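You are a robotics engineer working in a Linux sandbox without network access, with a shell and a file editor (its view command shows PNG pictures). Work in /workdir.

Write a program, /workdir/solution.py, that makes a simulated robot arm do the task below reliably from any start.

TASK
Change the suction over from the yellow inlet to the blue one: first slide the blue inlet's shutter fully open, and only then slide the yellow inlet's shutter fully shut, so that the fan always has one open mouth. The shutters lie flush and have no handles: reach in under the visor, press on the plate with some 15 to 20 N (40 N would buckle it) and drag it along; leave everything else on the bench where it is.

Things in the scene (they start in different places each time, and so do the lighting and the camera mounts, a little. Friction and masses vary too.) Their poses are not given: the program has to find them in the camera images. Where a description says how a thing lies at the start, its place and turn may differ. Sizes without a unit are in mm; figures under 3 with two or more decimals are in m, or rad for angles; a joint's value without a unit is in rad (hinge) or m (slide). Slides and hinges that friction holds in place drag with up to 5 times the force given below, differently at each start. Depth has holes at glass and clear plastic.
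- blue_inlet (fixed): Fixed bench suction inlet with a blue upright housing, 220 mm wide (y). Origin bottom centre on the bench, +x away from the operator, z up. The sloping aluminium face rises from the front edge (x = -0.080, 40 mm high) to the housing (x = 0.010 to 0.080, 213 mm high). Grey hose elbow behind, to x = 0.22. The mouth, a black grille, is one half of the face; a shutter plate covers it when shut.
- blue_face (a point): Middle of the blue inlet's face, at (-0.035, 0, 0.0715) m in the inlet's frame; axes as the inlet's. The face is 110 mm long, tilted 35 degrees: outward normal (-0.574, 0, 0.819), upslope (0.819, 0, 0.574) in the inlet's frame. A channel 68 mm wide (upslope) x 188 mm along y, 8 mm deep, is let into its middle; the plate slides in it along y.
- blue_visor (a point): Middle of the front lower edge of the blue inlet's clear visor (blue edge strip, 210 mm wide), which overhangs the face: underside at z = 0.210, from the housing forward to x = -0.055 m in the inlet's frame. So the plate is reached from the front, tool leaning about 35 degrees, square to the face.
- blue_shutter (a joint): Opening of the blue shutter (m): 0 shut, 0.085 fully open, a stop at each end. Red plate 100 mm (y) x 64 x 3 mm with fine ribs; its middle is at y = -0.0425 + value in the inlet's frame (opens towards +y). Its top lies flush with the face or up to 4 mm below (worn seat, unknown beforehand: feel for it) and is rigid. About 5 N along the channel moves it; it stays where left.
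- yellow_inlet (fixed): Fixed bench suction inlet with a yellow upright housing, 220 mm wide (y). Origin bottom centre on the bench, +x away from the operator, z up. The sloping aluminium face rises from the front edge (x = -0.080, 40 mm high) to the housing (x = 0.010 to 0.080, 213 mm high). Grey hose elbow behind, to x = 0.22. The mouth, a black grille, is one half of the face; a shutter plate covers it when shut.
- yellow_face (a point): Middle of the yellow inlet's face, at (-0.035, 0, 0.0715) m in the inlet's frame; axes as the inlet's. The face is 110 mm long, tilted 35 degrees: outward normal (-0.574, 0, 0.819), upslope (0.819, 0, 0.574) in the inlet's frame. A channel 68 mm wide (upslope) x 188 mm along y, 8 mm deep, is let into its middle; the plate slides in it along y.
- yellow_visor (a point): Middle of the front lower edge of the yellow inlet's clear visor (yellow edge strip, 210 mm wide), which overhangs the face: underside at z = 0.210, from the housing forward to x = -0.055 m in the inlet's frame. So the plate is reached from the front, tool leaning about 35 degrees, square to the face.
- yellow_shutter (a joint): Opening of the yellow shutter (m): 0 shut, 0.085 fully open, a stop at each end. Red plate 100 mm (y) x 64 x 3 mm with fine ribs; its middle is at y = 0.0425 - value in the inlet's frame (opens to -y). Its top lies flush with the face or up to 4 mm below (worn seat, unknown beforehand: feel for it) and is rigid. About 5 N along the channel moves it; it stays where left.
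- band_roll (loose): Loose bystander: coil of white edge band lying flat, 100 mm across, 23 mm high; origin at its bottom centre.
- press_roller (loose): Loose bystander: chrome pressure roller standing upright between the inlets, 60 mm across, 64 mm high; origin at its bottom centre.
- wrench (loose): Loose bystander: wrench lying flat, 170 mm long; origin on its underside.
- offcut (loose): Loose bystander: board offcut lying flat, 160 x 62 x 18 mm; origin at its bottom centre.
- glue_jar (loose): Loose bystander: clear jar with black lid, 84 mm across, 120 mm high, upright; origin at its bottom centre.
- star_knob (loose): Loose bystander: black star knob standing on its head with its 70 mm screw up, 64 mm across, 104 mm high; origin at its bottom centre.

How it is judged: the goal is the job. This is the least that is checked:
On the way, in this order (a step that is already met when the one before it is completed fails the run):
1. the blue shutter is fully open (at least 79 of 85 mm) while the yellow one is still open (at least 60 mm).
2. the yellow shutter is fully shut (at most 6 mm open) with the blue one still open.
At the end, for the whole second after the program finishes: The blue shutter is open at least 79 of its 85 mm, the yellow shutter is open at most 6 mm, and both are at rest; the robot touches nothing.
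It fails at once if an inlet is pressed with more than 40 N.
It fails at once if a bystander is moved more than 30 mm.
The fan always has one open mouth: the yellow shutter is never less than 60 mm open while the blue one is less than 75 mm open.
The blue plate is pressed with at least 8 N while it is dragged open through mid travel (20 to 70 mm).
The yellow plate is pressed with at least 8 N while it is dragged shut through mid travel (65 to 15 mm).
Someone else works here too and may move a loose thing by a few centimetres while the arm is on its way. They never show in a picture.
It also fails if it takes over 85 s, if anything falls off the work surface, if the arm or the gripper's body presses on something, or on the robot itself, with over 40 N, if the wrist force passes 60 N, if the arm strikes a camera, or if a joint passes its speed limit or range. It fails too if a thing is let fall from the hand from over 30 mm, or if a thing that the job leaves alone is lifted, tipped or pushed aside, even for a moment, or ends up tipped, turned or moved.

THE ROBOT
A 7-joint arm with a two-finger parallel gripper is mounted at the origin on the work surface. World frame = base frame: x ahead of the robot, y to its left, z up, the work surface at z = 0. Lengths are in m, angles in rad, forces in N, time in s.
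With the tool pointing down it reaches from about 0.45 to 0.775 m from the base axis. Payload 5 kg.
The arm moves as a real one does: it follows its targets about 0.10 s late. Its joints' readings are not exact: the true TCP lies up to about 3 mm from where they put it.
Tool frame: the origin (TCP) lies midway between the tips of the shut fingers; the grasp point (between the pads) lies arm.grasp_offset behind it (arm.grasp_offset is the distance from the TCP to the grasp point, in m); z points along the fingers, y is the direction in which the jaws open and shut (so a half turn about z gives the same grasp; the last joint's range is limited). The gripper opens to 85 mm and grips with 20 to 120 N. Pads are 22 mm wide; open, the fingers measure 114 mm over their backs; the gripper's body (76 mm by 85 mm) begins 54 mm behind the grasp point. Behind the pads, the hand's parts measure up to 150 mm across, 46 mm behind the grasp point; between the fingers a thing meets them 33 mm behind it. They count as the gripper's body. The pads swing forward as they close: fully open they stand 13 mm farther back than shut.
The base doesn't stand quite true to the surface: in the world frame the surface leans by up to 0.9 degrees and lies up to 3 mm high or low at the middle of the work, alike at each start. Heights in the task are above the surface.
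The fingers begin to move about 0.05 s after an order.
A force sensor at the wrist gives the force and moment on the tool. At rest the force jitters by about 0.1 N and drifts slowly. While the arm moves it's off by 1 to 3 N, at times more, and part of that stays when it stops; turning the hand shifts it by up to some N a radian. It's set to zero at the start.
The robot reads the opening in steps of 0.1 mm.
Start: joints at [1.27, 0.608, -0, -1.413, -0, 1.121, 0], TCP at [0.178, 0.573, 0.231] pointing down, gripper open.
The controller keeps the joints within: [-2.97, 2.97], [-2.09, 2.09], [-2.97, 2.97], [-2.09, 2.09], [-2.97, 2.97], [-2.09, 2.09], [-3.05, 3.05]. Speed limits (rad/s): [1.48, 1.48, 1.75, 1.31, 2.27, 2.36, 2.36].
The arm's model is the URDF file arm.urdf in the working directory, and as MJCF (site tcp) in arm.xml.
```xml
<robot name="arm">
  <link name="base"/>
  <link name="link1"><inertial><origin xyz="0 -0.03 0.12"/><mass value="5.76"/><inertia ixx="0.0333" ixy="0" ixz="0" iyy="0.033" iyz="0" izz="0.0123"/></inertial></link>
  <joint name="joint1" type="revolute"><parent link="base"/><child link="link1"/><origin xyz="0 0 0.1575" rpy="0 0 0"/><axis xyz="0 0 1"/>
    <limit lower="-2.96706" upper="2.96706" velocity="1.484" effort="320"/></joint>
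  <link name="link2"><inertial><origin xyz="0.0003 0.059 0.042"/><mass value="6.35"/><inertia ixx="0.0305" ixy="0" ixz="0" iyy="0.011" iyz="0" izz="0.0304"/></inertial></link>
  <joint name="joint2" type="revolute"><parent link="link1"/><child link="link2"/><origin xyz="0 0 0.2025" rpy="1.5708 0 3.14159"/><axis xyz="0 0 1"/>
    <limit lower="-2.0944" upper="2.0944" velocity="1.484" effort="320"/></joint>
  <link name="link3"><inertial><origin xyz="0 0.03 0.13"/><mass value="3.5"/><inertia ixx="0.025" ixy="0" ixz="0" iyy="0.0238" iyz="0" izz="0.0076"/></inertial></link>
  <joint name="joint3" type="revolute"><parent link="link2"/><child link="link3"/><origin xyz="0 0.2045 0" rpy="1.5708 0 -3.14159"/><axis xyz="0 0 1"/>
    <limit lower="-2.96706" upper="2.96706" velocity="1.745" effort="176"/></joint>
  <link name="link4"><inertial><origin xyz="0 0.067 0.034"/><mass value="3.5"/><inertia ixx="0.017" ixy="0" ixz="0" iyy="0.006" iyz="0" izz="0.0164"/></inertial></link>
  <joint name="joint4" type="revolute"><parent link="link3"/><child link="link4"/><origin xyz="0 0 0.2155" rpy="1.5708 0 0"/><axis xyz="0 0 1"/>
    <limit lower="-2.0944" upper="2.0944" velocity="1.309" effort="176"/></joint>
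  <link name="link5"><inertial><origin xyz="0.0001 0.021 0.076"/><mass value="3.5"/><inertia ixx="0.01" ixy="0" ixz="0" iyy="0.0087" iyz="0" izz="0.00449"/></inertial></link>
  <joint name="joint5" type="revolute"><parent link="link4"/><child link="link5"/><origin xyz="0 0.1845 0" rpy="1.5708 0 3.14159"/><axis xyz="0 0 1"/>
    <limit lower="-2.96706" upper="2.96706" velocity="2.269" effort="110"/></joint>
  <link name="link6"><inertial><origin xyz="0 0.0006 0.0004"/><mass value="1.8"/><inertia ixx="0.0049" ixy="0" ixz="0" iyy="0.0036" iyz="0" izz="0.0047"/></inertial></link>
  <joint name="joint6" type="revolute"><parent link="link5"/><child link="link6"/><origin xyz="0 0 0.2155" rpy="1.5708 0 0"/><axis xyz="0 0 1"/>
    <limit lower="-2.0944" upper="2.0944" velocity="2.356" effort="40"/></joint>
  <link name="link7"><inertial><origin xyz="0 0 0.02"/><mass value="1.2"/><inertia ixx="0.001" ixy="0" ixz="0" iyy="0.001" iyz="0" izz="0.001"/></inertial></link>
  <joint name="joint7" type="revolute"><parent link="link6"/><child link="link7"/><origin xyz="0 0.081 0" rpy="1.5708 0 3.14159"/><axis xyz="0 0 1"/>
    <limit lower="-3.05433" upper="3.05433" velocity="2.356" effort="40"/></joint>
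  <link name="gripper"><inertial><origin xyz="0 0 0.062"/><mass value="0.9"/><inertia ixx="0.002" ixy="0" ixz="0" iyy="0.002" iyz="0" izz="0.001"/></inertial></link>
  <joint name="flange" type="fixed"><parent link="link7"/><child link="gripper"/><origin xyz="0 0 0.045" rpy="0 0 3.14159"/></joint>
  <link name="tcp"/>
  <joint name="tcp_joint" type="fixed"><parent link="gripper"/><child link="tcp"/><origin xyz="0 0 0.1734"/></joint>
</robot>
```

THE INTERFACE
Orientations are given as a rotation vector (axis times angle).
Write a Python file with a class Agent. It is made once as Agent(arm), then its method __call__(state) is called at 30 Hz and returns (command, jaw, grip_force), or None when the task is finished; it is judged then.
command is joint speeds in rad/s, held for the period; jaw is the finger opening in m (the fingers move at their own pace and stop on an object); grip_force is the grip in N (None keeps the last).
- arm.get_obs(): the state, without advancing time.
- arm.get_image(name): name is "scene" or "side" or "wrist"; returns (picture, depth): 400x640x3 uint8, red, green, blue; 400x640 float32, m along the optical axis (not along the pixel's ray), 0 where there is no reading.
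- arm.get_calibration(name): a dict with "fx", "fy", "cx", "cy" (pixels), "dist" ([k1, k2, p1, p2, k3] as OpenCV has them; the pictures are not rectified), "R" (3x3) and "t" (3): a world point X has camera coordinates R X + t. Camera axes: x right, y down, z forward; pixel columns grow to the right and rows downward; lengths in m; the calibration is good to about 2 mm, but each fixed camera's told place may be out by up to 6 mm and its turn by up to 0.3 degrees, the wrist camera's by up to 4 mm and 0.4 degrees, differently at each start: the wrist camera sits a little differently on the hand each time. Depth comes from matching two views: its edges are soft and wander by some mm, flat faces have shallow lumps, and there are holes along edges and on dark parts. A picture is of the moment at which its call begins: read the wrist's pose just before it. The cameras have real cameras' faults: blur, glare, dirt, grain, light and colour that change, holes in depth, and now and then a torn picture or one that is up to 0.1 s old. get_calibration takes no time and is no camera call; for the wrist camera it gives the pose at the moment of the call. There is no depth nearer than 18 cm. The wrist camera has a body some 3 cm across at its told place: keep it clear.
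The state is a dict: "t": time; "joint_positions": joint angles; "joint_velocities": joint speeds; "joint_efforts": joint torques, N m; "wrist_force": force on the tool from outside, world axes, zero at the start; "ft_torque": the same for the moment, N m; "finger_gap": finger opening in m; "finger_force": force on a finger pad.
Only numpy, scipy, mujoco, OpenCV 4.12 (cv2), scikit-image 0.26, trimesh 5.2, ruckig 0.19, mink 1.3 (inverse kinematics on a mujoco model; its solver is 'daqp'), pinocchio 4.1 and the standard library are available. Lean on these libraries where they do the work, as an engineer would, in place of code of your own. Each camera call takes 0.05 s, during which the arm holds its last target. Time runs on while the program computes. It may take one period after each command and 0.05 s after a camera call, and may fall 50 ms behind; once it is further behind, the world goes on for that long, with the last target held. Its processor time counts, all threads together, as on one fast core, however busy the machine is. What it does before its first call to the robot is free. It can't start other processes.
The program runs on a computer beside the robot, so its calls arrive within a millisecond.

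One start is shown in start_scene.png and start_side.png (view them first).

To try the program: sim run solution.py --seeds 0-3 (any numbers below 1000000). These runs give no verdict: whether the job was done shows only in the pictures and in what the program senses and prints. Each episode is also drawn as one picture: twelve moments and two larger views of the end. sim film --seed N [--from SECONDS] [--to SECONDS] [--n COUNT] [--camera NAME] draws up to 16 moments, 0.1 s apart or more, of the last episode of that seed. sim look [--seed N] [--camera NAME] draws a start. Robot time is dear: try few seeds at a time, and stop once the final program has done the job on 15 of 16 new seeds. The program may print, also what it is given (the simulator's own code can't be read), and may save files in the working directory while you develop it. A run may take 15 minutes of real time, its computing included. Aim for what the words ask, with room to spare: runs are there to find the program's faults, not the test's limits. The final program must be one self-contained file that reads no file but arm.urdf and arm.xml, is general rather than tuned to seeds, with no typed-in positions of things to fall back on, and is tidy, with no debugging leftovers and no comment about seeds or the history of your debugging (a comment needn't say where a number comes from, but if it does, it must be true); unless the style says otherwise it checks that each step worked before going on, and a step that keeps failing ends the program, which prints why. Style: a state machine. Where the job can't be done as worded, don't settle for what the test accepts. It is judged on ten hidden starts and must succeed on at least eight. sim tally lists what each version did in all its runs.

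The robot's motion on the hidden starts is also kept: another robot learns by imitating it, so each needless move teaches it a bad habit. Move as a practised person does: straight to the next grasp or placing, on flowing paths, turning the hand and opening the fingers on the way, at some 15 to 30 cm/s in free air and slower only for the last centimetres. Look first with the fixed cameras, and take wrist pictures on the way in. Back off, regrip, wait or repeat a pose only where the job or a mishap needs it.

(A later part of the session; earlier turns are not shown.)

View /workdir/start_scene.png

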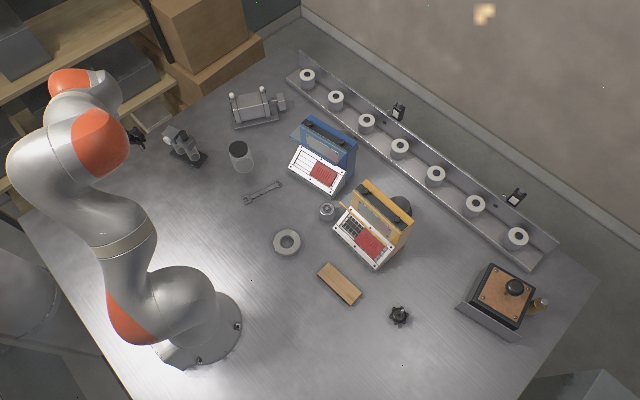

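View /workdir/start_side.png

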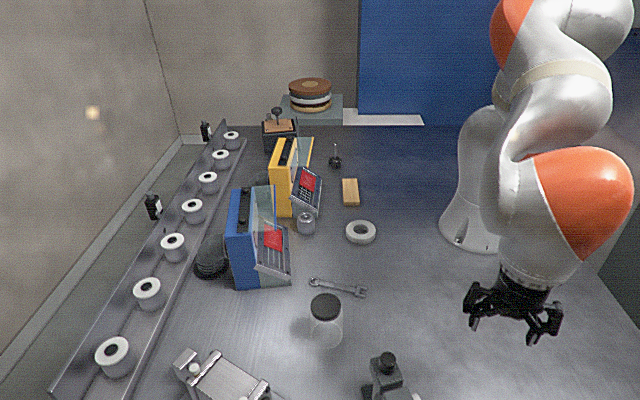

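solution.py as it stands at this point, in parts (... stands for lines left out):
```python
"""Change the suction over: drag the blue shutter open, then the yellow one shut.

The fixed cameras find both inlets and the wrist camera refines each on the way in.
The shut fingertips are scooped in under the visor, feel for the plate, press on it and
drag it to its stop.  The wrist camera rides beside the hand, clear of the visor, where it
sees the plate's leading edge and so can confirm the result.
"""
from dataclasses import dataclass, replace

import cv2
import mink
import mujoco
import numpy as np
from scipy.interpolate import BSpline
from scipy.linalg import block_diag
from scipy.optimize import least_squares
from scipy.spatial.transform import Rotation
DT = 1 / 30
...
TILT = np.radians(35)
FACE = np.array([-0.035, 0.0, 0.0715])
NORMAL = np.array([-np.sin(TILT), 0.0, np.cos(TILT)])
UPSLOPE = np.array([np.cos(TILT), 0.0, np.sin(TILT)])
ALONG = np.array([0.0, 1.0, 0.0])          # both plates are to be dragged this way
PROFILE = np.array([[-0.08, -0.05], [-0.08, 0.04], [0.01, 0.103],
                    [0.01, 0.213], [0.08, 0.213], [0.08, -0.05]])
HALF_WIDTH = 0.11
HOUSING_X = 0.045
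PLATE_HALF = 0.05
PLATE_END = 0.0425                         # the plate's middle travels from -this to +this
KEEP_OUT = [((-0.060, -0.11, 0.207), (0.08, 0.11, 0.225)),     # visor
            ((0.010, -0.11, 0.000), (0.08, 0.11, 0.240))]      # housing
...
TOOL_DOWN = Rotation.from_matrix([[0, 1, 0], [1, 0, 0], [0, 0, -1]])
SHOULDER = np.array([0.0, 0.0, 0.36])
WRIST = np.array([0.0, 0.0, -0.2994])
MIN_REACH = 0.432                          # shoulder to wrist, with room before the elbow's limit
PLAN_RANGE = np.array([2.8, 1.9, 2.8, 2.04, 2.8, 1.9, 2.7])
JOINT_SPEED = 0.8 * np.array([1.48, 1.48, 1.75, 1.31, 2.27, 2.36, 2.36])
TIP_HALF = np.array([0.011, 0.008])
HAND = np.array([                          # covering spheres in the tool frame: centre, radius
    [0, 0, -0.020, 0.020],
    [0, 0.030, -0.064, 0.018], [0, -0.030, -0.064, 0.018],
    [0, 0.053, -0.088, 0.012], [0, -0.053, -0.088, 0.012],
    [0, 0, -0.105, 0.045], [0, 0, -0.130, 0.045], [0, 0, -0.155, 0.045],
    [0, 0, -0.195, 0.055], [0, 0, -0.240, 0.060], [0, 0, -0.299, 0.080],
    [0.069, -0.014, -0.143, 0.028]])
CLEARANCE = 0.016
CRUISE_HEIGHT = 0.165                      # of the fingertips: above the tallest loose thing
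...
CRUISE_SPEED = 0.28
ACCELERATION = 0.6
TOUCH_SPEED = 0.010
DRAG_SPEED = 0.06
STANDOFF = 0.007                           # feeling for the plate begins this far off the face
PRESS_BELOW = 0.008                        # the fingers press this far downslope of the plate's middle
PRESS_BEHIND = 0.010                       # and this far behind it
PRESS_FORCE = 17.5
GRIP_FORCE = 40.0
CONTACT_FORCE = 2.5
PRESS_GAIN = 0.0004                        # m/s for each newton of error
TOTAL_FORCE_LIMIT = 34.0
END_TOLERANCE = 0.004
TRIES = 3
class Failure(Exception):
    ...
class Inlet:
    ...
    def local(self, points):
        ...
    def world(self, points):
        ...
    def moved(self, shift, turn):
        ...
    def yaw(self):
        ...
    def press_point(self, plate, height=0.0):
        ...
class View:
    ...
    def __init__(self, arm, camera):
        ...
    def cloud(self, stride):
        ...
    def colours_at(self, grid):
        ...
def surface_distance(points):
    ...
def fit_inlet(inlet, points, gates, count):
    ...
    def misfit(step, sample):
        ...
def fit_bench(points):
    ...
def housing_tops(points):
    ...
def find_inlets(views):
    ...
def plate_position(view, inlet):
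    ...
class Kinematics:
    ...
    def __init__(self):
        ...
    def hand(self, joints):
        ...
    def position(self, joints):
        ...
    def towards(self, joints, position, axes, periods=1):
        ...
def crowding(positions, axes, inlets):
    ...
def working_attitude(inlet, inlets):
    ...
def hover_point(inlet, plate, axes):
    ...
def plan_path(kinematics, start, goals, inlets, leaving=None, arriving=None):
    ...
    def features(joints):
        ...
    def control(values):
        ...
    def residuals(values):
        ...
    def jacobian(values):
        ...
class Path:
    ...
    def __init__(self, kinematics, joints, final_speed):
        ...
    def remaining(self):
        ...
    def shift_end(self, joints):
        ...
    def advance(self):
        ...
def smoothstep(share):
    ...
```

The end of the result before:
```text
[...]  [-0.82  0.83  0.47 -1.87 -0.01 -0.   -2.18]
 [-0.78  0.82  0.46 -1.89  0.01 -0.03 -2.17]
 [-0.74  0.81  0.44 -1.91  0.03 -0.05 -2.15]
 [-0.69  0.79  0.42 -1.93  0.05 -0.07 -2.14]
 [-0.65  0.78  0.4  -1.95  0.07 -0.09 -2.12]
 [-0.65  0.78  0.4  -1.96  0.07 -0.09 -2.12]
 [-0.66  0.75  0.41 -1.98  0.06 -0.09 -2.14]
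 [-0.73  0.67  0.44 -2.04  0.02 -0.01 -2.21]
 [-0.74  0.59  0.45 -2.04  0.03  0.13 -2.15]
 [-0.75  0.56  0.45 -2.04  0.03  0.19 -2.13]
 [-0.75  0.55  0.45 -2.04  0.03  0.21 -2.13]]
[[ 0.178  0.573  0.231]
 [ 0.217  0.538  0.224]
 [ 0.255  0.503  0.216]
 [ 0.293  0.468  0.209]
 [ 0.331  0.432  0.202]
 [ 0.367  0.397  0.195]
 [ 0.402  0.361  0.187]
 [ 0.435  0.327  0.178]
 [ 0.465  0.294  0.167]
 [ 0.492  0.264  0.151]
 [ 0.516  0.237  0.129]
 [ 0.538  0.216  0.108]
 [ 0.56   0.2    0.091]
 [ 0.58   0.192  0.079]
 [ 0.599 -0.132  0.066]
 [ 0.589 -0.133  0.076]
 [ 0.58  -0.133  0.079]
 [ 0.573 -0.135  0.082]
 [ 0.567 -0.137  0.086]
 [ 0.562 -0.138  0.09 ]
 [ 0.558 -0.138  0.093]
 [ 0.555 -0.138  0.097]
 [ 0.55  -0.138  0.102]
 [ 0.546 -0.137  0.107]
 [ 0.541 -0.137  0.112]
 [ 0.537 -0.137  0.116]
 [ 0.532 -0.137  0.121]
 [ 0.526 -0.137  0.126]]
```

```bash
cd /workdir; cat > dev/agent.txt <<'E'


# ---------------------------------------------------------------------- the state machine

class Agent:
    """locate -> (approach -> touch -> drag -> check -> release) for each inlet -> withdraw.

    Each state is a method that may move self.joints, the joint targets, and may enter another state.
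    """

    def __init__(self, arm):
        self.arm = arm
        self.kinematics = Kinematics()
        self.joints = np.array(arm.get_obs()["joint_positions"])
        self.inlets, self.current = [], 0
        self.forces = deque(maxlen=8)
        self.enter(self.locate)

    def __call__(self, observation):
        self.observation = observation
        self.forces.append(np.array(observation["wrist_force"]))
        before = self.joints
        try:
            self.state()
        except Failure as failure:
            print(f"Stopped in state '{self.state.__name__}': {failure}")
            return None
        self.ticks += 1
        if self.state is None:
            return None
        return np.clip((self.joints - before) / DT, -JOINT_SPEED, JOINT_SPEED), 0.0, GRIP_FORCE

    def enter(self, state):
        self.state, self.ticks = state, 0

    @property
    def inlet(self):
        return self.inlets[self.current]

    def contact_forces(self):
        """How hard the fingers press on the plate, drag it along and push it upslope."""
        force = (self.forces[-1] - self.force_zero) @ self.inlet.axes
        return force @ NORMAL, -force @ ALONG, -force @ UPSLOPE

    def slide(self, outward, along=0.0, upslope=0.0):
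        """Move the fingertips for one period at these speeds, relative to the face."""
        self.tip = self.tip + DT * self.inlet.axes @ (outward * NORMAL + along * ALONG + upslope * UPSLOPE)
        self.joints = self.kinematics.towards(self.joints, self.tip, self.axes)

    def hold_pressure(self, along=0.0):
        press, _, across = self.contact_forces()
        self.slide(np.clip(PRESS_GAIN * (press - PRESS_FORCE), -TOUCH_SPEED, 2 * TOUCH_SPEED), along,
                   -PRESS_GAIN * (across - np.clip(across, -2, 2)))

    def start_approach(self, leaving):
        self.axes = working_attitude(self.inlet, self.inlets)
        goals = [(hover_point(self.inlet, plate, self.axes), self.axes)
                 for plate in np.linspace(self.inlet.plate, PLATE_END, 3)]
        joints = plan_path(self.kinematics, self.joints, goals, self.inlets, leaving, self.inlet)
        self.path = Path(self.kinematics, joints, TOUCH_SPEED)
        self.picture_marks, self.sightings = [0.13, 0.07], []
        self.enter(self.approach)

    def look_closer(self):
        view = View(self.arm, "wrist")
        inlet, fitting = fit_inlet(self.inlet, view.cloud(stride=7)[0], (0.02, 0.008), 900)
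        plate = plate_position(view, inlet)
        self.log(view, inlet, fitting, plate)
        if fitting < 0.7 or plate is None:
            return
        self.sightings.append(replace(inlet, plate=plate))
        self.inlets[self.current] = max(self.sightings, key=lambda seen: seen.origin @ self.inlet.axes @ NORMAL)
        hover = hover_point(self.inlet, self.inlet.plate, self.axes)
        self.path.shift_end(self.kinematics.towards(self.path.joints[-1], hover, self.axes, 4))

    def locate(self):
        views = [View(self.arm, camera) for camera in ("scene", "side")]
        self.inlets = [replace(inlet, plate=plate_position(views[0], inlet) or -0.035) for inlet in find_inlets(views)]
        self.start_approach(None)

    def approach(self):
        if self.picture_marks and self.path.remaining < self.picture_marks[0]:
            self.picture_marks.pop(0)
            self.look_closer()
        self.joints = self.path.advance()
        if self.path.remaining == 0:
            self.tip = self.kinematics.position(self.joints)
            self.force_zero = np.median(self.forces, axis=0)
            self.enter(self.touch)

    def touch(self):
        press = self.contact_forces()[0]
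        if press < CONTACT_FORCE:
            self.slide(-0.005)
        else:
            self.hold_pressure()
        if self.ticks > 150:
            raise Failure("no plate")
        if press > PRESS_FORCE - 2:
            self.start = self.tip
            self.speed = 0
            self.enter(self.drag)

    def drag(self):
        press, pull, _ = self.contact_forces()
        left = PLATE_END - self.inlet.plate - (self.tip - self.start) @ self.inlet.axes @ ALONG
        self.speed = min(self.speed + 0.15 * DT, DRAG_SPEED, 0.012 + 3 * max(left - 0.002, 0))
        self.hold_pressure(self.speed)
        if left < -0.007 or np.hypot(press, pull) > 31:
            self.enter(self.check)

    def check(self):
        self.hold_pressure()
        if self.ticks == 6:
            view = View(self.arm, "wrist")
            self.log(view, self.inlet, 0, plate_position(view, self.inlet))
            self.enter(self.release)

    def release(self):
        self.slide(0.015)
        if self.contact_forces()[0] < 3:
            left = self.inlet
            if self.current == 0:
                self.current = 1
                self.start_approach(left)
            else:
                goal = (self.tip + left.axes @ [-0.075, 0, 0.06], self.axes)
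                self.path = Path(self.kinematics, plan_path(self.kinematics, self.joints, [goal], self.inlets, left), 0.02)
                self.enter(self.withdraw)

    def withdraw(self):
        self.joints = self.path.advance()
        if self.path.remaining == 0:
            self.enter(None)
E
python3 - <<'E'
s=open('/workdir/solution.py').read().replace('from dataclasses','from collections import deque\nfrom dataclasses')
s=s.replace('#AGENT\n',open('/workdir/dev/agent.txt').read())
open('/workdir/solution.py','w').write(s)
E
cat > dev/wrap.txt <<'E'

import pickle,time
_A=Agent
class _Arm:
    def __init__(s,arm,rec):s.a=arm;s.rec=rec
    def get_obs(s):return s.a.get_obs()
    def get_calibration(s,n):
        s.c=s.a.get_calibration(n);return s.c
    def get_image(s,n):
        r=s.a.get_image(n);s.rec['pics'].append((n,len(s.rec['rows']),s.c,r));return r
class Agent(_A):
    def __init__(s,arm):
        s.rec={'rows':[],'pics':[]};super().__init__(_Arm(arm,s.rec))
    def log(s,view,inlet,fitting,plate):
        print('t %.2f'%s.observation['t'],inlet.name,'d',np.round((inlet.origin-s.inlet.origin)@inlet.axes*1000,1),'dyaw %.3f fit %.2f'%(inlet.yaw-s.inlet.yaw,fitting),'plate',plate,'prior',s.inlet.plate)
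    def __call__(s,o):
        n=s.state.__name__;r=super().__call__(o)
        i=s.inlets[min(s.current,1)] if s.inlets else None
        s.rec['rows'].append(dict(o,state=n,cmd=s.joints.copy(),zero=getattr(s,'force_zero',np.zeros(3)),inlet=i and (i.name,i.origin,i.axes,i.plate)))
        if r is None:pickle.dump(s.rec,open('/workdir/dev/r%d.pkl'%time.time_ns(),'wb'))
        return r
E
cat > dev/show.py <<'E'
import sys,pickle,glob;sys.path.insert(0,'.')
from solution import *
np.set_printoptions(precision=1,suppress=True,linewidth=170)
K=Kinematics()
r=pickle.load(open(sorted(glob.glob('dev/r*.pkl'))[int(sys.argv[1])],'rb'))
B=np.c_[NORMAL,ALONG,UPSLOPE]
for k,w in enumerate(r['rows']):
    if k%(6 if w['state'] in('approach','withdraw') else int(sys.argv[2])):continue
    I=Inlet(*w['inlet']);f=lambda q:(I.local(K.position(q))-FACE)@B*1000
    print('%.2f'%w['t'],w['state'],'cmd',f(w['cmd']),'act',f(w['joint_positions']),'F',(w['wrist_force']-w['zero'])@I.axes@B,'gap %.1f'%(w['finger_gap']*1000))
ims=[p[3][0] for p in r['pics'] if p[0]=='wrist'];ims+=[ims[0]*0]*(-len(ims)%3)
cv2.imwrite('dev/a.png',np.vstack([np.hstack(ims[i:i+3]) for i in range(0,len(ims),3)])[...,::-1])
E
cat solution.py dev/wrap.txt > dev/logged.py; sim run dev/logged.py --seeds 0; python3 dev/show.py -1 2
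```

```text
seed 0: ran (19.22 s, 0.22 s of it while the program computed)
  peaks (forces smoothed over 0.04 s; joint_speed as a share of its limit): {'wrist_N': 35.15, 'joint_speed': 0.6}
  printed:
    t 2.20 blue d [ 7.4 -6.9 -3.6] dyaw 0.003 fit 0.95 plate -0.03349999999999989 prior -0.03049999999999989
    t 2.48 blue d [-6.   4.4  4.6] dyaw 0.000 fit 0.90 plate -0.03349999999999989 prior -0.03349999999999989
    t 7.33 blue d [0. 0. 0.] dyaw 0.000 fit 0.00 plate 0.042500000000000177 prior -0.03349999999999989
    t 10.17 yellow d [  1.1 -13.    2.1] dyaw 0.015 fit 0.91 plate -0.028499999999999887 prior -0.0414999999999999
    t 10.42 yellow d [-0.1 -0.2  0.4] dyaw 0.009 fit 1.00 plate -0.028499999999999887 prior -0.028499999999999887
    t 16.60 yellow d [0. 0. 0.] dyaw 0.000 fit 0.00 plate 0.04950000000000018 prior -0.028499999999999887
seed 0 drawn, picture: /workdir/pics/film_19_0.png
1 run
0.00 locate cmd [ 396.8  248.5 -313. ] act [ 396.8  248.5 -313. ] F [0. 0. 0.] gap 85.4
0.47 approach cmd [ 388.3  241.8 -304.5] act [ 394.9  247.  -311.1] F [ 0.6  0.5 -0.8] gap 66.2
0.67 approach cmd [ 365.2  223.2 -281.4] act [ 380.8  235.9 -297.2] F [ 1.3  1.1 -0.6] gap 36.2
0.87 approach cmd [ 331.9  195.7 -247.6] act [ 352.8  213.3 -268.9] F [-0.3 -0.5 -0.8] gap 4.6
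1.07 approach cmd [ 298.8  167.1 -213.3] act [ 319.4  185.3 -234.8] F [ 0.3  1.6 -0.6] gap 0.0
1.27 approach cmd [ 265.8  137.9 -179.2] act [ 286.4  156.5 -200.5] F [ 0.3  0.2 -0.5] gap 0.0
1.47 approach cmd [ 233.   107.9 -145.5] act [ 253.4  127.  -166.6] F [-0.4  0.  -0. ] gap 0.0
1.67 approach cmd [ 201.5   77.1 -111.4] act [ 221.    96.7 -132.8] F [-0.5 -0.4  0.8] gap 0.0
1.87 approach cmd [169.3  45.7 -78.5] act [189.7  65.6 -98.6] F [-0.2 -0.1  0.8] gap 0.0
2.07 approach cmd [129.3  15.5 -55.1] act [155.   34.4 -68.5] F [-0.  -0.8  0.7] gap 0.0
2.32 approach cmd [ 89.2  -5.6 -43.1] act [114.7   9.5 -51.7] F [ 4.   2.4 -0.1] gap 0.0
2.57 approach cmd [ 39.7 -34.3 -24.5] act [ 55.2 -26.  -30.8] F [-1.7 -2.5  0.5] gap 0.0
2.77 approach cmd [ 23.6 -41.  -17. ] act [ 32.6 -37.7 -21.3] F [-1.8  0.9  0.1] gap 0.0
2.97 approach cmd [ 14.8 -42.9 -12.4] act [ 20.  -41.9 -15.2] F [0.1 0.3 0.4] gap 0.0
3.17 approach cmd [  9.9 -43.5  -9.7] act [ 12.7 -43.3 -11.3] F [-0.4 -0.2 -0.6] gap 0.0
3.37 approach cmd [  7.6 -43.5  -8.3] act [  8.9 -43.6  -9.2] F [ 0.1 -0.5 -0.2] gap 0.0
3.50 touch cmd [  6.9 -43.5  -8. ] act [  7.6 -43.6  -8.3] F [-0.2  0.5 -0.1] gap 0.0
3.57 touch cmd [  6.5 -43.5  -8. ] act [  7.2 -43.5  -8.1] F [ 0.1  0.  -0.1] gap 0.0
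3.63 touch cmd [  6.2 -43.5  -8. ] act [  6.8 -43.5  -8. ] F [-0.1  0.2 -0.6] gap 0.0
3.70 touch cmd [  5.9 -43.5  -8. ] act [  6.5 -43.5  -8. ] F [ 0.1  0.2 -0.2] gap 0.0
3.77 touch cmd [  5.5 -43.5  -8. ] act [  6.1 -43.5  -8. ] F [-0.   0.2 -0.2] gap 0.0
3.83 touch cmd [  5.2 -43.5  -8. ] act [  5.8 -43.5  -8. ] F [-0.   0.1 -0. ] gap 0.0
3.90 touch cmd [  4.9 -43.5  -8. ] act [  5.5 -43.5  -8. ] F [-0.2  0.1 -0.2] gap 0.0
3.97 touch cmd [  4.5 -43.5  -8. ] act [  5.2 -43.5  -8. ] F [-0.   0.2 -0.3] gap 0.0
4.03 touch cmd [  4.2 -43.5  -8. ] act [  4.8 -43.5  -8. ] F [ 0.3  0.4 -0.2] gap 0.0
4.10 touch cmd [  3.9 -43.5  -8. ] act [  4.5 -43.5  -8. ] F [ 0.1  0.2 -0.1] gap 0.0
4.17 touch cmd [  3.5 -43.5  -8. ] act [  4.2 -43.5  -8. ] F [ 0.1  0.1 -0.2] gap 0.0
4.23 touch cmd [  3.2 -43.5  -8. ] act [  3.8 -43.5  -8. ] F [0.  0.2 0. ] gap 0.0
4.30 touch cmd [  2.9 -43.5  -8. ] act [  3.5 -43.5  -8. ] F [0.1 0.3 0.1] gap 0.0
4.37 touch cmd [  2.5 -43.5  -8. ] act [  3.2 -43.5  -8. ] F [-0.1  0.4 -0.3] gap 0.0
4.43 touch cmd [  2.2 -43.5  -8. ] act [  2.8 -43.5  -8. ] F [-0.1  0.4 -0.3] gap 0.0
4.50 touch cmd [  1.9 -43.5  -8. ] act [  2.5 -43.5  -8. ] F [-0.2  0.3 -0. ] gap 0.0
4.57 touch cmd [  1.5 -43.5  -8. ] act [  2.2 -43.5  -8. ] F [-0.1  0.3  0. ] gap 0.0
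4.63 touch cmd [  1.2 -43.5  -8. ] act [  1.8 -43.5  -8. ] F [-0.1  0.4 -0. ] gap 0.0
4.70 touch cmd [  0.9 -43.5  -8. ] act [  1.5 -43.5  -8. ] F [ 0.1  0.2 -0.1] gap 0.0
4.77 touch cmd [  0.5 -43.5  -8. ] act [  1.2 -43.5  -8. ] F [ 0.1 -0.  -0.2] gap 0.0
4.83 touch cmd [  0.2 -43.5  -8. ] act [  0.8 -43.5  -8. ] F [-0.   0.2 -0.1] gap 0.0
4.90 touch cmd [ -0.1 -43.5  -8. ] act [  0.5 -43.5  -8. ] F [-0.   0.2 -0. ] gap 0.0
4.97 touch cmd [ -0.5 -43.5  -8. ] act [  0.2 -43.5  -8. ] F [ 0.1  0.3 -0. ] gap 0.0
5.03 touch cmd [ -0.8 -43.5  -8. ] act [ -0.2 -43.5  -8. ] F [-0.1  0.2 -0.2] gap 0.0
5.10 touch cmd [ -1.1 -43.5  -8. ] act [ -0.5 -43.5  -8. ] F [ 8.  -0.4 -0.5] gap 0.0
5.17 drag cmd [ -1.  -43.3  -8. ] act [ -0.7 -43.5  -8. ] F [23.3 -2.3 -1.4] gap 0.0
5.23 drag cmd [ -0.7 -42.5  -8. ] act [ -0.8 -43.5  -8. ] F [29.3 -3.3 -1.6] gap 0.0
5.30 drag cmd [ -0.5 -41.   -8. ] act [ -0.7 -43.3  -8. ] F [25.  -6.3 -1.4] gap 0.0
5.37 drag cmd [ -0.4 -38.8  -8. ] act [ -0.6 -43.1  -8.1] F [ 18.5 -12.6   0.1] gap 0.0
5.43 drag cmd [ -0.5 -36.   -8. ] act [ -0.5 -41.9  -8.1] F [ 13.7 -12.6   0.3] gap 0.0
5.50 drag cmd [ -0.6 -32.5  -8. ] act [ -0.5 -39.8  -8.1] F [ 14.1 -12.9   0.1] gap 0.0
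5.57 drag cmd [ -0.6 -28.5  -8. ] act [ -0.6 -36.9  -8.1] F [ 18.3 -13.    0.1] gap 0.0
5.63 drag cmd [ -0.5 -24.5  -8. ] act [ -0.6 -33.3  -8. ] F [ 21.1 -12.2  -0.7] gap 0.0
5.70 drag cmd [ -0.5 -20.5  -8. ] act [ -0.6 -29.4  -8. ] F [ 19.8 -12.6   0. ] gap 0.0
5.77 drag cmd [ -0.5 -16.5  -8. ] act [ -0.5 -25.4  -8. ] F [ 16.5 -12.6   0.4] gap 0.0
5.83 drag cmd [ -0.5 -12.5  -8. ] act [ -0.5 -21.4  -8.1] F [ 15.  -12.6   0.2] gap 0.0
5.90 drag cmd [-0.6 -8.5 -8. ] act [ -0.5 -17.4  -8.1] F [ 17.3 -13.2   0.4] gap 0.0
5.97 drag cmd [-0.5 -4.5 -8. ] act [ -0.5 -13.4  -8.1] F [ 19.3 -12.3   0.7] gap 0.0
6.03 drag cmd [-0.5 -0.5 -8. ] act [-0.5 -9.4 -8.1] F [ 18.9 -12.2  -0.3] gap 0.0
6.10 drag cmd [-0.5  3.5 -8. ] act [-0.5 -5.4 -8.1] F [ 17.3 -11.8  -0.2] gap 0.0
6.17 drag cmd [-0.5  7.5 -8. ] act [-0.5 -1.4 -8.1] F [ 16.7 -12.6  -0.4] gap 0.0
6.23 drag cmd [-0.5 11.5 -8. ] act [-0.5  2.6 -8.1] F [ 16.8 -12.8  -0.8] gap 0.0
6.30 drag cmd [-0.5 15.5 -8. ] act [-0.5  6.6 -8.1] F [ 17.7 -12.9  -1.1] gap 0.0
6.37 drag cmd [-0.5 19.1 -8. ] act [-0.5 10.6 -8.1] F [ 17.7 -12.6  -1.1] gap 0.0
6.43 drag cmd [-0.5 22.  -8. ] act [-0.5 14.5 -8.1] F [ 16.9 -12.2  -1.3] gap 0.0
6.50 drag cmd [-0.5 24.4 -8. ] act [-0.5 18.  -8.1] F [ 16.7 -12.2  -1.4] gap 0.0
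6.57 drag cmd [-0.6 26.3 -8. ] act [-0.6 20.9 -8.1] F [ 16.9 -12.5  -1.3] gap 0.0
6.63 drag cmd [-0.6 27.9 -8. ] act [-0.6 23.2 -8.1] F [ 17.3 -11.8  -1. ] gap 0.0
6.70 drag cmd [-0.6 29.1 -8. ] act [-0.6 25.1 -8.1] F [ 17.5 -11.6  -0.3] gap 0.0
6.77 drag cmd [-0.6 30.2 -8. ] act [-0.6 26.7 -8.1] F [ 17.6 -11.9  -1.2] gap 0.0
6.83 drag cmd [-0.6 31.  -8. ] act [-0.6 27.9 -8.1] F [ 17.6 -11.9  -1. ] gap 0.0
6.90 drag cmd [-0.6 31.8 -8. ] act [-0.6 28.9 -8.1] F [ 17.9 -11.8  -1. ] gap 0.0
6.97 drag cmd [-0.6 32.6 -8. ] act [-0.6 29.8 -8.1] F [ 17.3 -11.9  -1.2] gap 0.0
7.03 drag cmd [-0.6 33.4 -8. ] act [-0.6 30.6 -8.1] F [ 16.8 -12.2  -0.9] gap 0.0
7.10 drag cmd [-0.5 34.2 -8. ] act [-0.6 31.1 -8.1] F [ 21.3 -17.5  -0.6] gap 0.0
7.17 check cmd [-0.3 34.6 -8. ] act [-0.6 31.2 -8.1] F [ 25.6 -22.8  -0.3] gap 0.0
7.23 check cmd [-0.1 34.6 -8. ] act [-0.6 31.4 -8.1] F [ 24.  -25.7   0.1] gap 0.0
7.30 check cmd [-0.2 34.6 -8. ] act [-0.5 32.2 -8. ] F [ 7.6 -8.9 -0.8] gap -0.0
7.42 release cmd [-12.5 440.6  12.3] act [-12.7 440.5  12.3] F [ 0.1  0.3 -0.2] gap -0.0
7.67 approach cmd [ -7.9 441.   11.6] act [-11.5 440.7  12.2] F [-0.8  0.3 -0.5] gap 0.0
7.87 approach cmd [  6.5 435.7   7.3] act [ -3.6 440.1  10.4] F [-0.3  0.9  0.8] gap 0.0
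8.07 approach cmd [ 32.8 411.5   1.3] act [ 15.7 428.2   4.4] F [-0.2  2.6 -1.2] gap 0.0
8.27 approach cmd [ 62.6 374.    2.7] act [ 44.  398.2   1.3] F [-0.7  0.5 -0.6] gap 0.0
8.47 approach cmd [ 89.  329.9   7.5] act [ 72.9 358.    4.6] F [ 0.9 -0.2 -1.8] gap 0.0
8.67 approach cmd [106.9 281.   12.2] act [ 96.4 312.    9.5] F [-0.5 -1.2 -1.3] gap 0.0
8.87 approach cmd [114.8 230.1  15.5] act [110.4 262.1  13.8] F [-0.1 -0.1 -2.2] gap 0.0
9.07 approach cmd [115.1 179.5  16. ] act [115.3 211.3  16.2] F [ 1.3 -0.9 -1.2] gap 0.0
9.27 approach cmd [109.5 130.7  13. ] act [113.3 161.3  15.3] F [-0.2 -0.5  0.1] gap 0.0
9.47 approach cmd [98.3 85.   6.4] act [105.7 113.5  11. ] F [ 0.7 -1.1 -0.2] gap 0.0
9.67 approach cmd [81.4 43.7 -3. ] act [92.3 69.4  3.2] F [ 1.1 -1.1  0.5] gap 0.0
9.87 approach cmd [ 61.2   7.8 -12.9] act [73.9 30.  -6.7] F [ 0.3 -0.6 -1.2] gap 0.0
10.07 approach cmd [ 41.5 -21.  -18.5] act [ 53.4  -3.4 -15.7] F [-1.   0.6 -1.3] gap 0.0
10.32 approach cmd [ 25.5 -26.7 -17.6] act [ 33.5 -16.1 -20.7] F [ 0.5  0.5 -0.8] gap 0.0
10.57 approach cmd [ 16.4 -35.3 -12. ] act [ 20.6 -31.  -15.3] F [ 0.4  0.  -0.2] gap 0.0
10.77 approach cmd [ 11.8 -38.   -9.5] act [ 14.4 -36.6 -11. ] F [ 0.8 -0.6 -0.7] gap 0.0
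10.97 approach cmd [  9.3 -38.5  -8.6] act [ 10.8 -38.3  -9.2] F [-0.4  0.3 -0.1] gap 0.0
11.17 approach cmd [  8.  -38.5  -8.2] act [  8.7 -38.5  -8.5] F [ 0.1  0.5 -0.9] gap 0.0
11.37 approach cmd [  7.2 -38.5  -8. ] act [  7.7 -38.5  -8.2] F [ 0.2  0.1 -0.5] gap 0.0
11.50 touch cmd [  6.8 -38.5  -8. ] act [  7.2 -38.5  -8.1] F [-0.5  0.1 -0.1] gap 0.0
11.57 touch cmd [  6.5 -38.5  -8. ] act [  7.1 -38.5  -8. ] F [-0.1  0.2  0.2] gap 0.0
11.63 touch cmd [  6.1 -38.5  -8. ] act [  6.7 -38.5  -8. ] F [0.3 0.1 0.5] gap 0.0
11.70 touch cmd [  5.8 -38.5  -8. ] act [  6.4 -38.5  -8. ] F [ 0.  -0.   0.3] gap 0.0
11.77 touch cmd [  5.5 -38.5  -8. ] act [  6.1 -38.5  -8. ] F [-0.1 -0.1  0.4] gap 0.0
11.83 touch cmd [  5.1 -38.5  -8. ] act [  5.8 -38.5  -8. ] F [-0.1  0.1  0.3] gap 0.0
11.90 touch cmd [  4.8 -38.5  -8. ] act [  5.4 -38.5  -8. ] F [-0.4  0.   0.6] gap 0.0
11.97 touch cmd [  4.5 -38.5  -8. ] act [  5.1 -38.5  -8. ] F [-0.3  0.2  0.5] gap 0.0
12.03 touch cmd [  4.1 -38.5  -8. ] act [  4.8 -38.5  -8. ] F [-0.3 -0.1  0.3] gap 0.0
12.10 touch cmd [  3.8 -38.5  -8. ] act [  4.4 -38.5  -8. ] F [-0.4  0.   0.3] gap 0.0
12.17 touch cmd [  3.5 -38.5  -8. ] act [  4.1 -38.5  -8. ] F [-0.5  0.1  0.3] gap 0.0
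12.23 touch cmd [  3.1 -38.5  -8. ] act [  3.8 -38.5  -8. ] F [-0.1  0.2  0.5] gap 0.0
12.30 touch cmd [  2.8 -38.5  -8. ] act [  3.4 -38.5  -8. ] F [-0.2  0.3  0.2] gap 0.0
12.37 touch cmd [  2.5 -38.5  -8. ] act [  3.1 -38.5  -8. ] F [-0.3  0.3  0.4] gap 0.0
12.43 touch cmd [  2.1 -38.5  -8. ] act [  2.8 -38.5  -8. ] F [-0.   0.3  0.3] gap 0.0
12.50 touch cmd [  1.8 -38.5  -8. ] act [  2.4 -38.5  -8. ] F [-0.1  0.4  0.5] gap 0.0
12.57 touch cmd [  1.5 -38.5  -8. ] act [  2.1 -38.5  -8. ] F [-0.2  0.5  0.4] gap 0.0
12.63 touch cmd [  1.1 -38.5  -8. ] act [  1.8 -38.5  -8. ] F [0.2 0.4 0.5] gap 0.0
12.70 touch cmd [  0.8 -38.5  -8. ] act [  1.4 -38.5  -8. ] F [-0.1  0.1  0.4] gap 0.0
12.77 touch cmd [  0.5 -38.5  -8. ] act [  1.1 -38.5  -8. ] F [-0.1  0.2  0.5] gap 0.0
12.83 touch cmd [  0.1 -38.5  -8. ] act [  0.8 -38.5  -8. ] F [-0.   0.3  0.5] gap 0.0
12.90 touch cmd [ -0.2 -38.5  -8. ] act [  0.4 -38.5  -8. ] F [-0.2  0.3  0.5] gap 0.0
12.97 touch cmd [ -0.5 -38.5  -8. ] act [  0.1 -38.5  -8. ] F [ 0.  -0.   0.7] gap 0.0
13.03 touch cmd [ -0.9 -38.5  -8. ] act [ -0.2 -38.5  -8. ] F [-0.1  0.   0.6] gap 0.0
13.10 touch cmd [ -1.2 -38.5  -8. ] act [ -0.6 -38.5  -8. ] F [-0.2  0.3  0.6] gap 0.0
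13.17 touch cmd [ -1.5 -38.5  -8. ] act [ -0.9 -38.5  -8. ] F [0.1 0.2 0.6] gap 0.0
13.23 touch cmd [ -1.9 -38.5  -8. ] act [ -1.2 -38.5  -8. ] F [-0.2  0.1  0.5] gap 0.0
13.30 touch cmd [ -2.2 -38.5  -8. ] act [ -1.6 -38.5  -8. ] F [-0.3 -0.1  0.4] gap 0.0
13.37 touch cmd [ -2.5 -38.5  -8. ] act [ -1.9 -38.5  -8. ] F [-0.   0.1  0.4] gap 0.0
13.43 touch cmd [ -2.9 -38.5  -8. ] act [ -2.2 -38.5  -8. ] F [0.2 0.2 0.3] gap 0.0
13.50 touch cmd [ -3.2 -38.5  -8. ] act [ -2.6 -38.5  -8. ] F [0.  0.2 0.2] gap 0.0
13.57 touch cmd [ -3.5 -38.5  -8. ] act [ -2.9 -38.5  -8. ] F [0.1 0.3 0.1] gap 0.0
13.63 touch cmd [ -3.9 -38.5  -8. ] act [ -3.2 -38.5  -8. ] F [0.  0.1 0.2] gap 0.0
13.70 touch cmd [ -4.2 -38.5  -8. ] act [ -3.6 -38.5  -8. ] F [-0.1  0.   0.3] gap 0.0
13.77 touch cmd [ -4.5 -38.5  -8. ] act [ -3.9 -38.5  -8. ] F [0.1 0.1 0.4] gap 0.0
13.83 touch cmd [ -4.9 -38.5  -8. ] act [ -4.2 -38.5  -8. ] F [ 0.  -0.1  0.2] gap 0.0
13.90 touch cmd [ -5.2 -38.5  -8. ] act [ -4.6 -38.5  -8. ] F [0.2 0.1 0.3] gap 0.0
13.97 touch cmd [ -5.5 -38.5  -8. ] act [ -4.9 -38.5  -8. ] F [6.7 0.6 0. ] gap 0.0
14.03 touch cmd [ -5.5 -38.5  -8. ] act [ -5.1 -38.5  -8. ] F [21.   2.3 -0.8] gap 0.0
14.10 drag cmd [ -5.2 -38.   -8. ] act [ -5.2 -38.5  -8. ] F [28.2  3.1 -1.2] gap 0.0
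14.17 drag cmd [ -5.  -36.8  -8. ] act [ -5.1 -38.5  -8. ] F [23.2  0.3 -1.4] gap 0.0
14.23 drag cmd [ -5.1 -35.   -8. ] act [ -5.  -38.2  -7.9] F [12.1 -5.9 -1.6] gap 0.0
14.30 drag cmd [ -5.3 -32.5  -8. ] act [ -4.9 -37.2  -8. ] F [ 8.5 -5.6 -1. ] gap 0.0
14.37 drag cmd [ -5.5 -29.3  -8. ] act [ -5.  -35.2  -8.1] F [13.9 -5.8 -2. ] gap 0.0
14.43 drag cmd [ -5.4 -25.5  -8. ] act [ -5.1 -32.7  -8.1] F [20.9 -6.  -3. ] gap 0.0
14.50 drag cmd [ -5.3 -21.5  -8. ] act [ -5.1 -29.5  -8. ] F [24.1 -5.7 -2.4] gap 0.0
14.57 drag cmd [ -5.2 -17.5  -8. ] act [ -5.1 -25.8  -8. ] F [20.3 -6.3 -2.4] gap 0.0
14.63 drag cmd [ -5.2 -13.5  -8. ] act [ -5.  -21.8  -8.1] F [14.3 -6.2 -2.2] gap 0.0
14.70 drag cmd [-5.3 -9.5 -8. ] act [ -5.  -17.7  -8.1] F [12.7 -5.7 -2. ] gap 0.0
14.77 drag cmd [-5.4 -5.5 -8. ] act [ -5.  -13.7  -8. ] F [17.1 -5.5 -1.5] gap 0.0
14.83 drag cmd [-5.3 -1.5 -8.1] act [-5.1 -9.8 -8. ] F [20.4 -5.7 -2.8] gap 0.0
14.90 drag cmd [-5.2  2.5 -8.1] act [-5.1 -5.8 -8. ] F [19.9 -6.2 -2.6] gap 0.0
14.97 drag cmd [-5.2  6.5 -8.1] act [-5.1 -1.8 -8. ] F [17.2 -5.7 -1.8] gap 0.0
15.03 drag cmd [-5.3 10.5 -8.1] act [-5.   2.3 -8. ] F [14.6 -6.  -1.6] gap 0.0
15.10 drag cmd [-5.3 14.5 -8.1] act [-5.1  6.3 -8. ] F [16.2 -5.1 -1.2] gap 0.0
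15.17 drag cmd [-5.3 18.3 -8.1] act [-5.1 10.3 -8. ] F [18.5 -5.2 -1.9] gap 0.0
15.23 drag cmd [-5.3 21.4 -8.1] act [-5.1 14.2 -8. ] F [18.  -5.5 -1.3] gap 0.0
15.30 drag cmd [-5.3 23.9 -8.1] act [-5.1 17.8 -8. ] F [17.2 -5.5 -1.6] gap 0.0
15.37 drag cmd [-5.3 25.9 -8.1] act [-5.1 20.9 -8. ] F [16.1 -5.7 -1.2] gap 0.0
15.43 drag cmd [-5.4 27.5 -8.1] act [-5.1 23.4 -8. ] F [16.5 -5.4 -1.1] gap 0.0
15.50 drag cmd [-5.4 28.9 -8.1] act [-5.1 25.3 -7.9] F [17.9 -5.6 -0.7] gap 0.0
15.57 drag cmd [-5.4 29.9 -8.1] act [-5.2 26.9 -7.9] F [17.7 -5.6 -0.4] gap 0.0
15.63 drag cmd [-5.4 30.8 -8.1] act [-5.2 28.3 -7.9] F [17.  -5.5 -0.2] gap 0.0
15.70 drag cmd [-5.4 31.6 -8.1] act [-5.2 29.3 -7.9] F [17.  -5.2 -0.2] gap 0.0
15.77 drag cmd [-5.4 32.4 -8.1] act [-5.2 30.2 -7.9] F [17.5 -5.3 -0.1] gap 0.0
15.83 drag cmd [-5.4 33.2 -8.1] act [-5.2 31.1 -7.9] F [17.7 -5.1 -0.1] gap 0.0
15.90 drag cmd [-5.4 34.  -8.1] act [-5.2 31.9 -7.9] F [17.5 -5.2 -0.1] gap 0.0
15.97 drag cmd [-5.4 34.8 -8.1] act [-5.2 32.6 -7.9] F [17.1 -5.  -0.1] gap 0.0
16.03 drag cmd [-5.4 35.6 -8.1] act [-5.2 33.4 -7.9] F [17.4 -5.4  0.2] gap 0.0
16.10 drag cmd [-5.4 36.4 -8.1] act [-5.2 34.2 -7.9] F [17.2 -5.2  0.2] gap 0.0
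16.17 drag cmd [-5.4 37.2 -8.1] act [-5.2 35.  -7.9] F [17.5 -5.4 -0.1] gap 0.0
16.23 drag cmd [-5.4 38.  -8.1] act [-5.2 35.8 -7.9] F [17.3 -5.4 -0.1] gap 0.0
16.30 drag cmd [-5.4 38.8 -8.1] act [-5.2 36.6 -7.9] F [17.5 -5.6  0. ] gap 0.0
16.37 drag cmd [-5.4 39.6 -8.1] act [-5.2 37.4 -7.9] F [17.6 -5.8 -0. ] gap 0.0
16.43 check cmd [-5.4 40.  -8.1] act [-5.2 38.2 -7.9] F [17.4 -5.8 -0.2] gap 0.0
16.50 check cmd [-5.4 40.  -8.1] act [-5.2 39.  -7.9] F [16.8 -4.9  0.2] gap 0.0
16.57 check cmd [-5.4 40.  -8.1] act [-5.2 39.3 -7.9] F [17.  -5.   0.2] gap 0.0
16.68 release cmd [-4.9 40.  -8.1] act [-5.2 39.4 -7.9] F [17.8 -5.1 -0. ] gap 0.0
16.75 release cmd [-3.9 40.  -8.1] act [-5.1 39.3 -7.9] F [10.5 -5.3  0.4] gap 0.0
16.82 withdraw cmd [-2.8 40.  -8.1] act [-4.6 39.8 -8. ] F [-0.4  0.5  0.5] gap 0.0
17.02 withdraw cmd [ 12.6  39.9 -11.9] act [ 1.4 40.  -8.4] F [-0.8 -0.1  1. ] gap 0.0
17.22 withdraw cmd [ 43.9  40.1 -29.3] act [ 22.8  40.  -19.5] F [-1.9 -0.1 -0.8] gap 0.0
17.42 withdraw cmd [ 67.2  39.9 -33.2] act [ 53.6  40.  -31.2] F [-0.2  0.2 -0.8] gap 0.0
17.62 withdraw cmd [ 79.9  39.9 -34.3] act [ 72.5  39.9 -33.5] F [-0.3  0.9  0.6] gap 0.0
17.82 withdraw cmd [ 86.7  40.  -34.9] act [ 82.8  39.9 -34.5] F [ 0.1 -0.1  0.5] gap 0.0
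```

View /workdir/dev/a.png

View /workdir/pics/film_19_0.png

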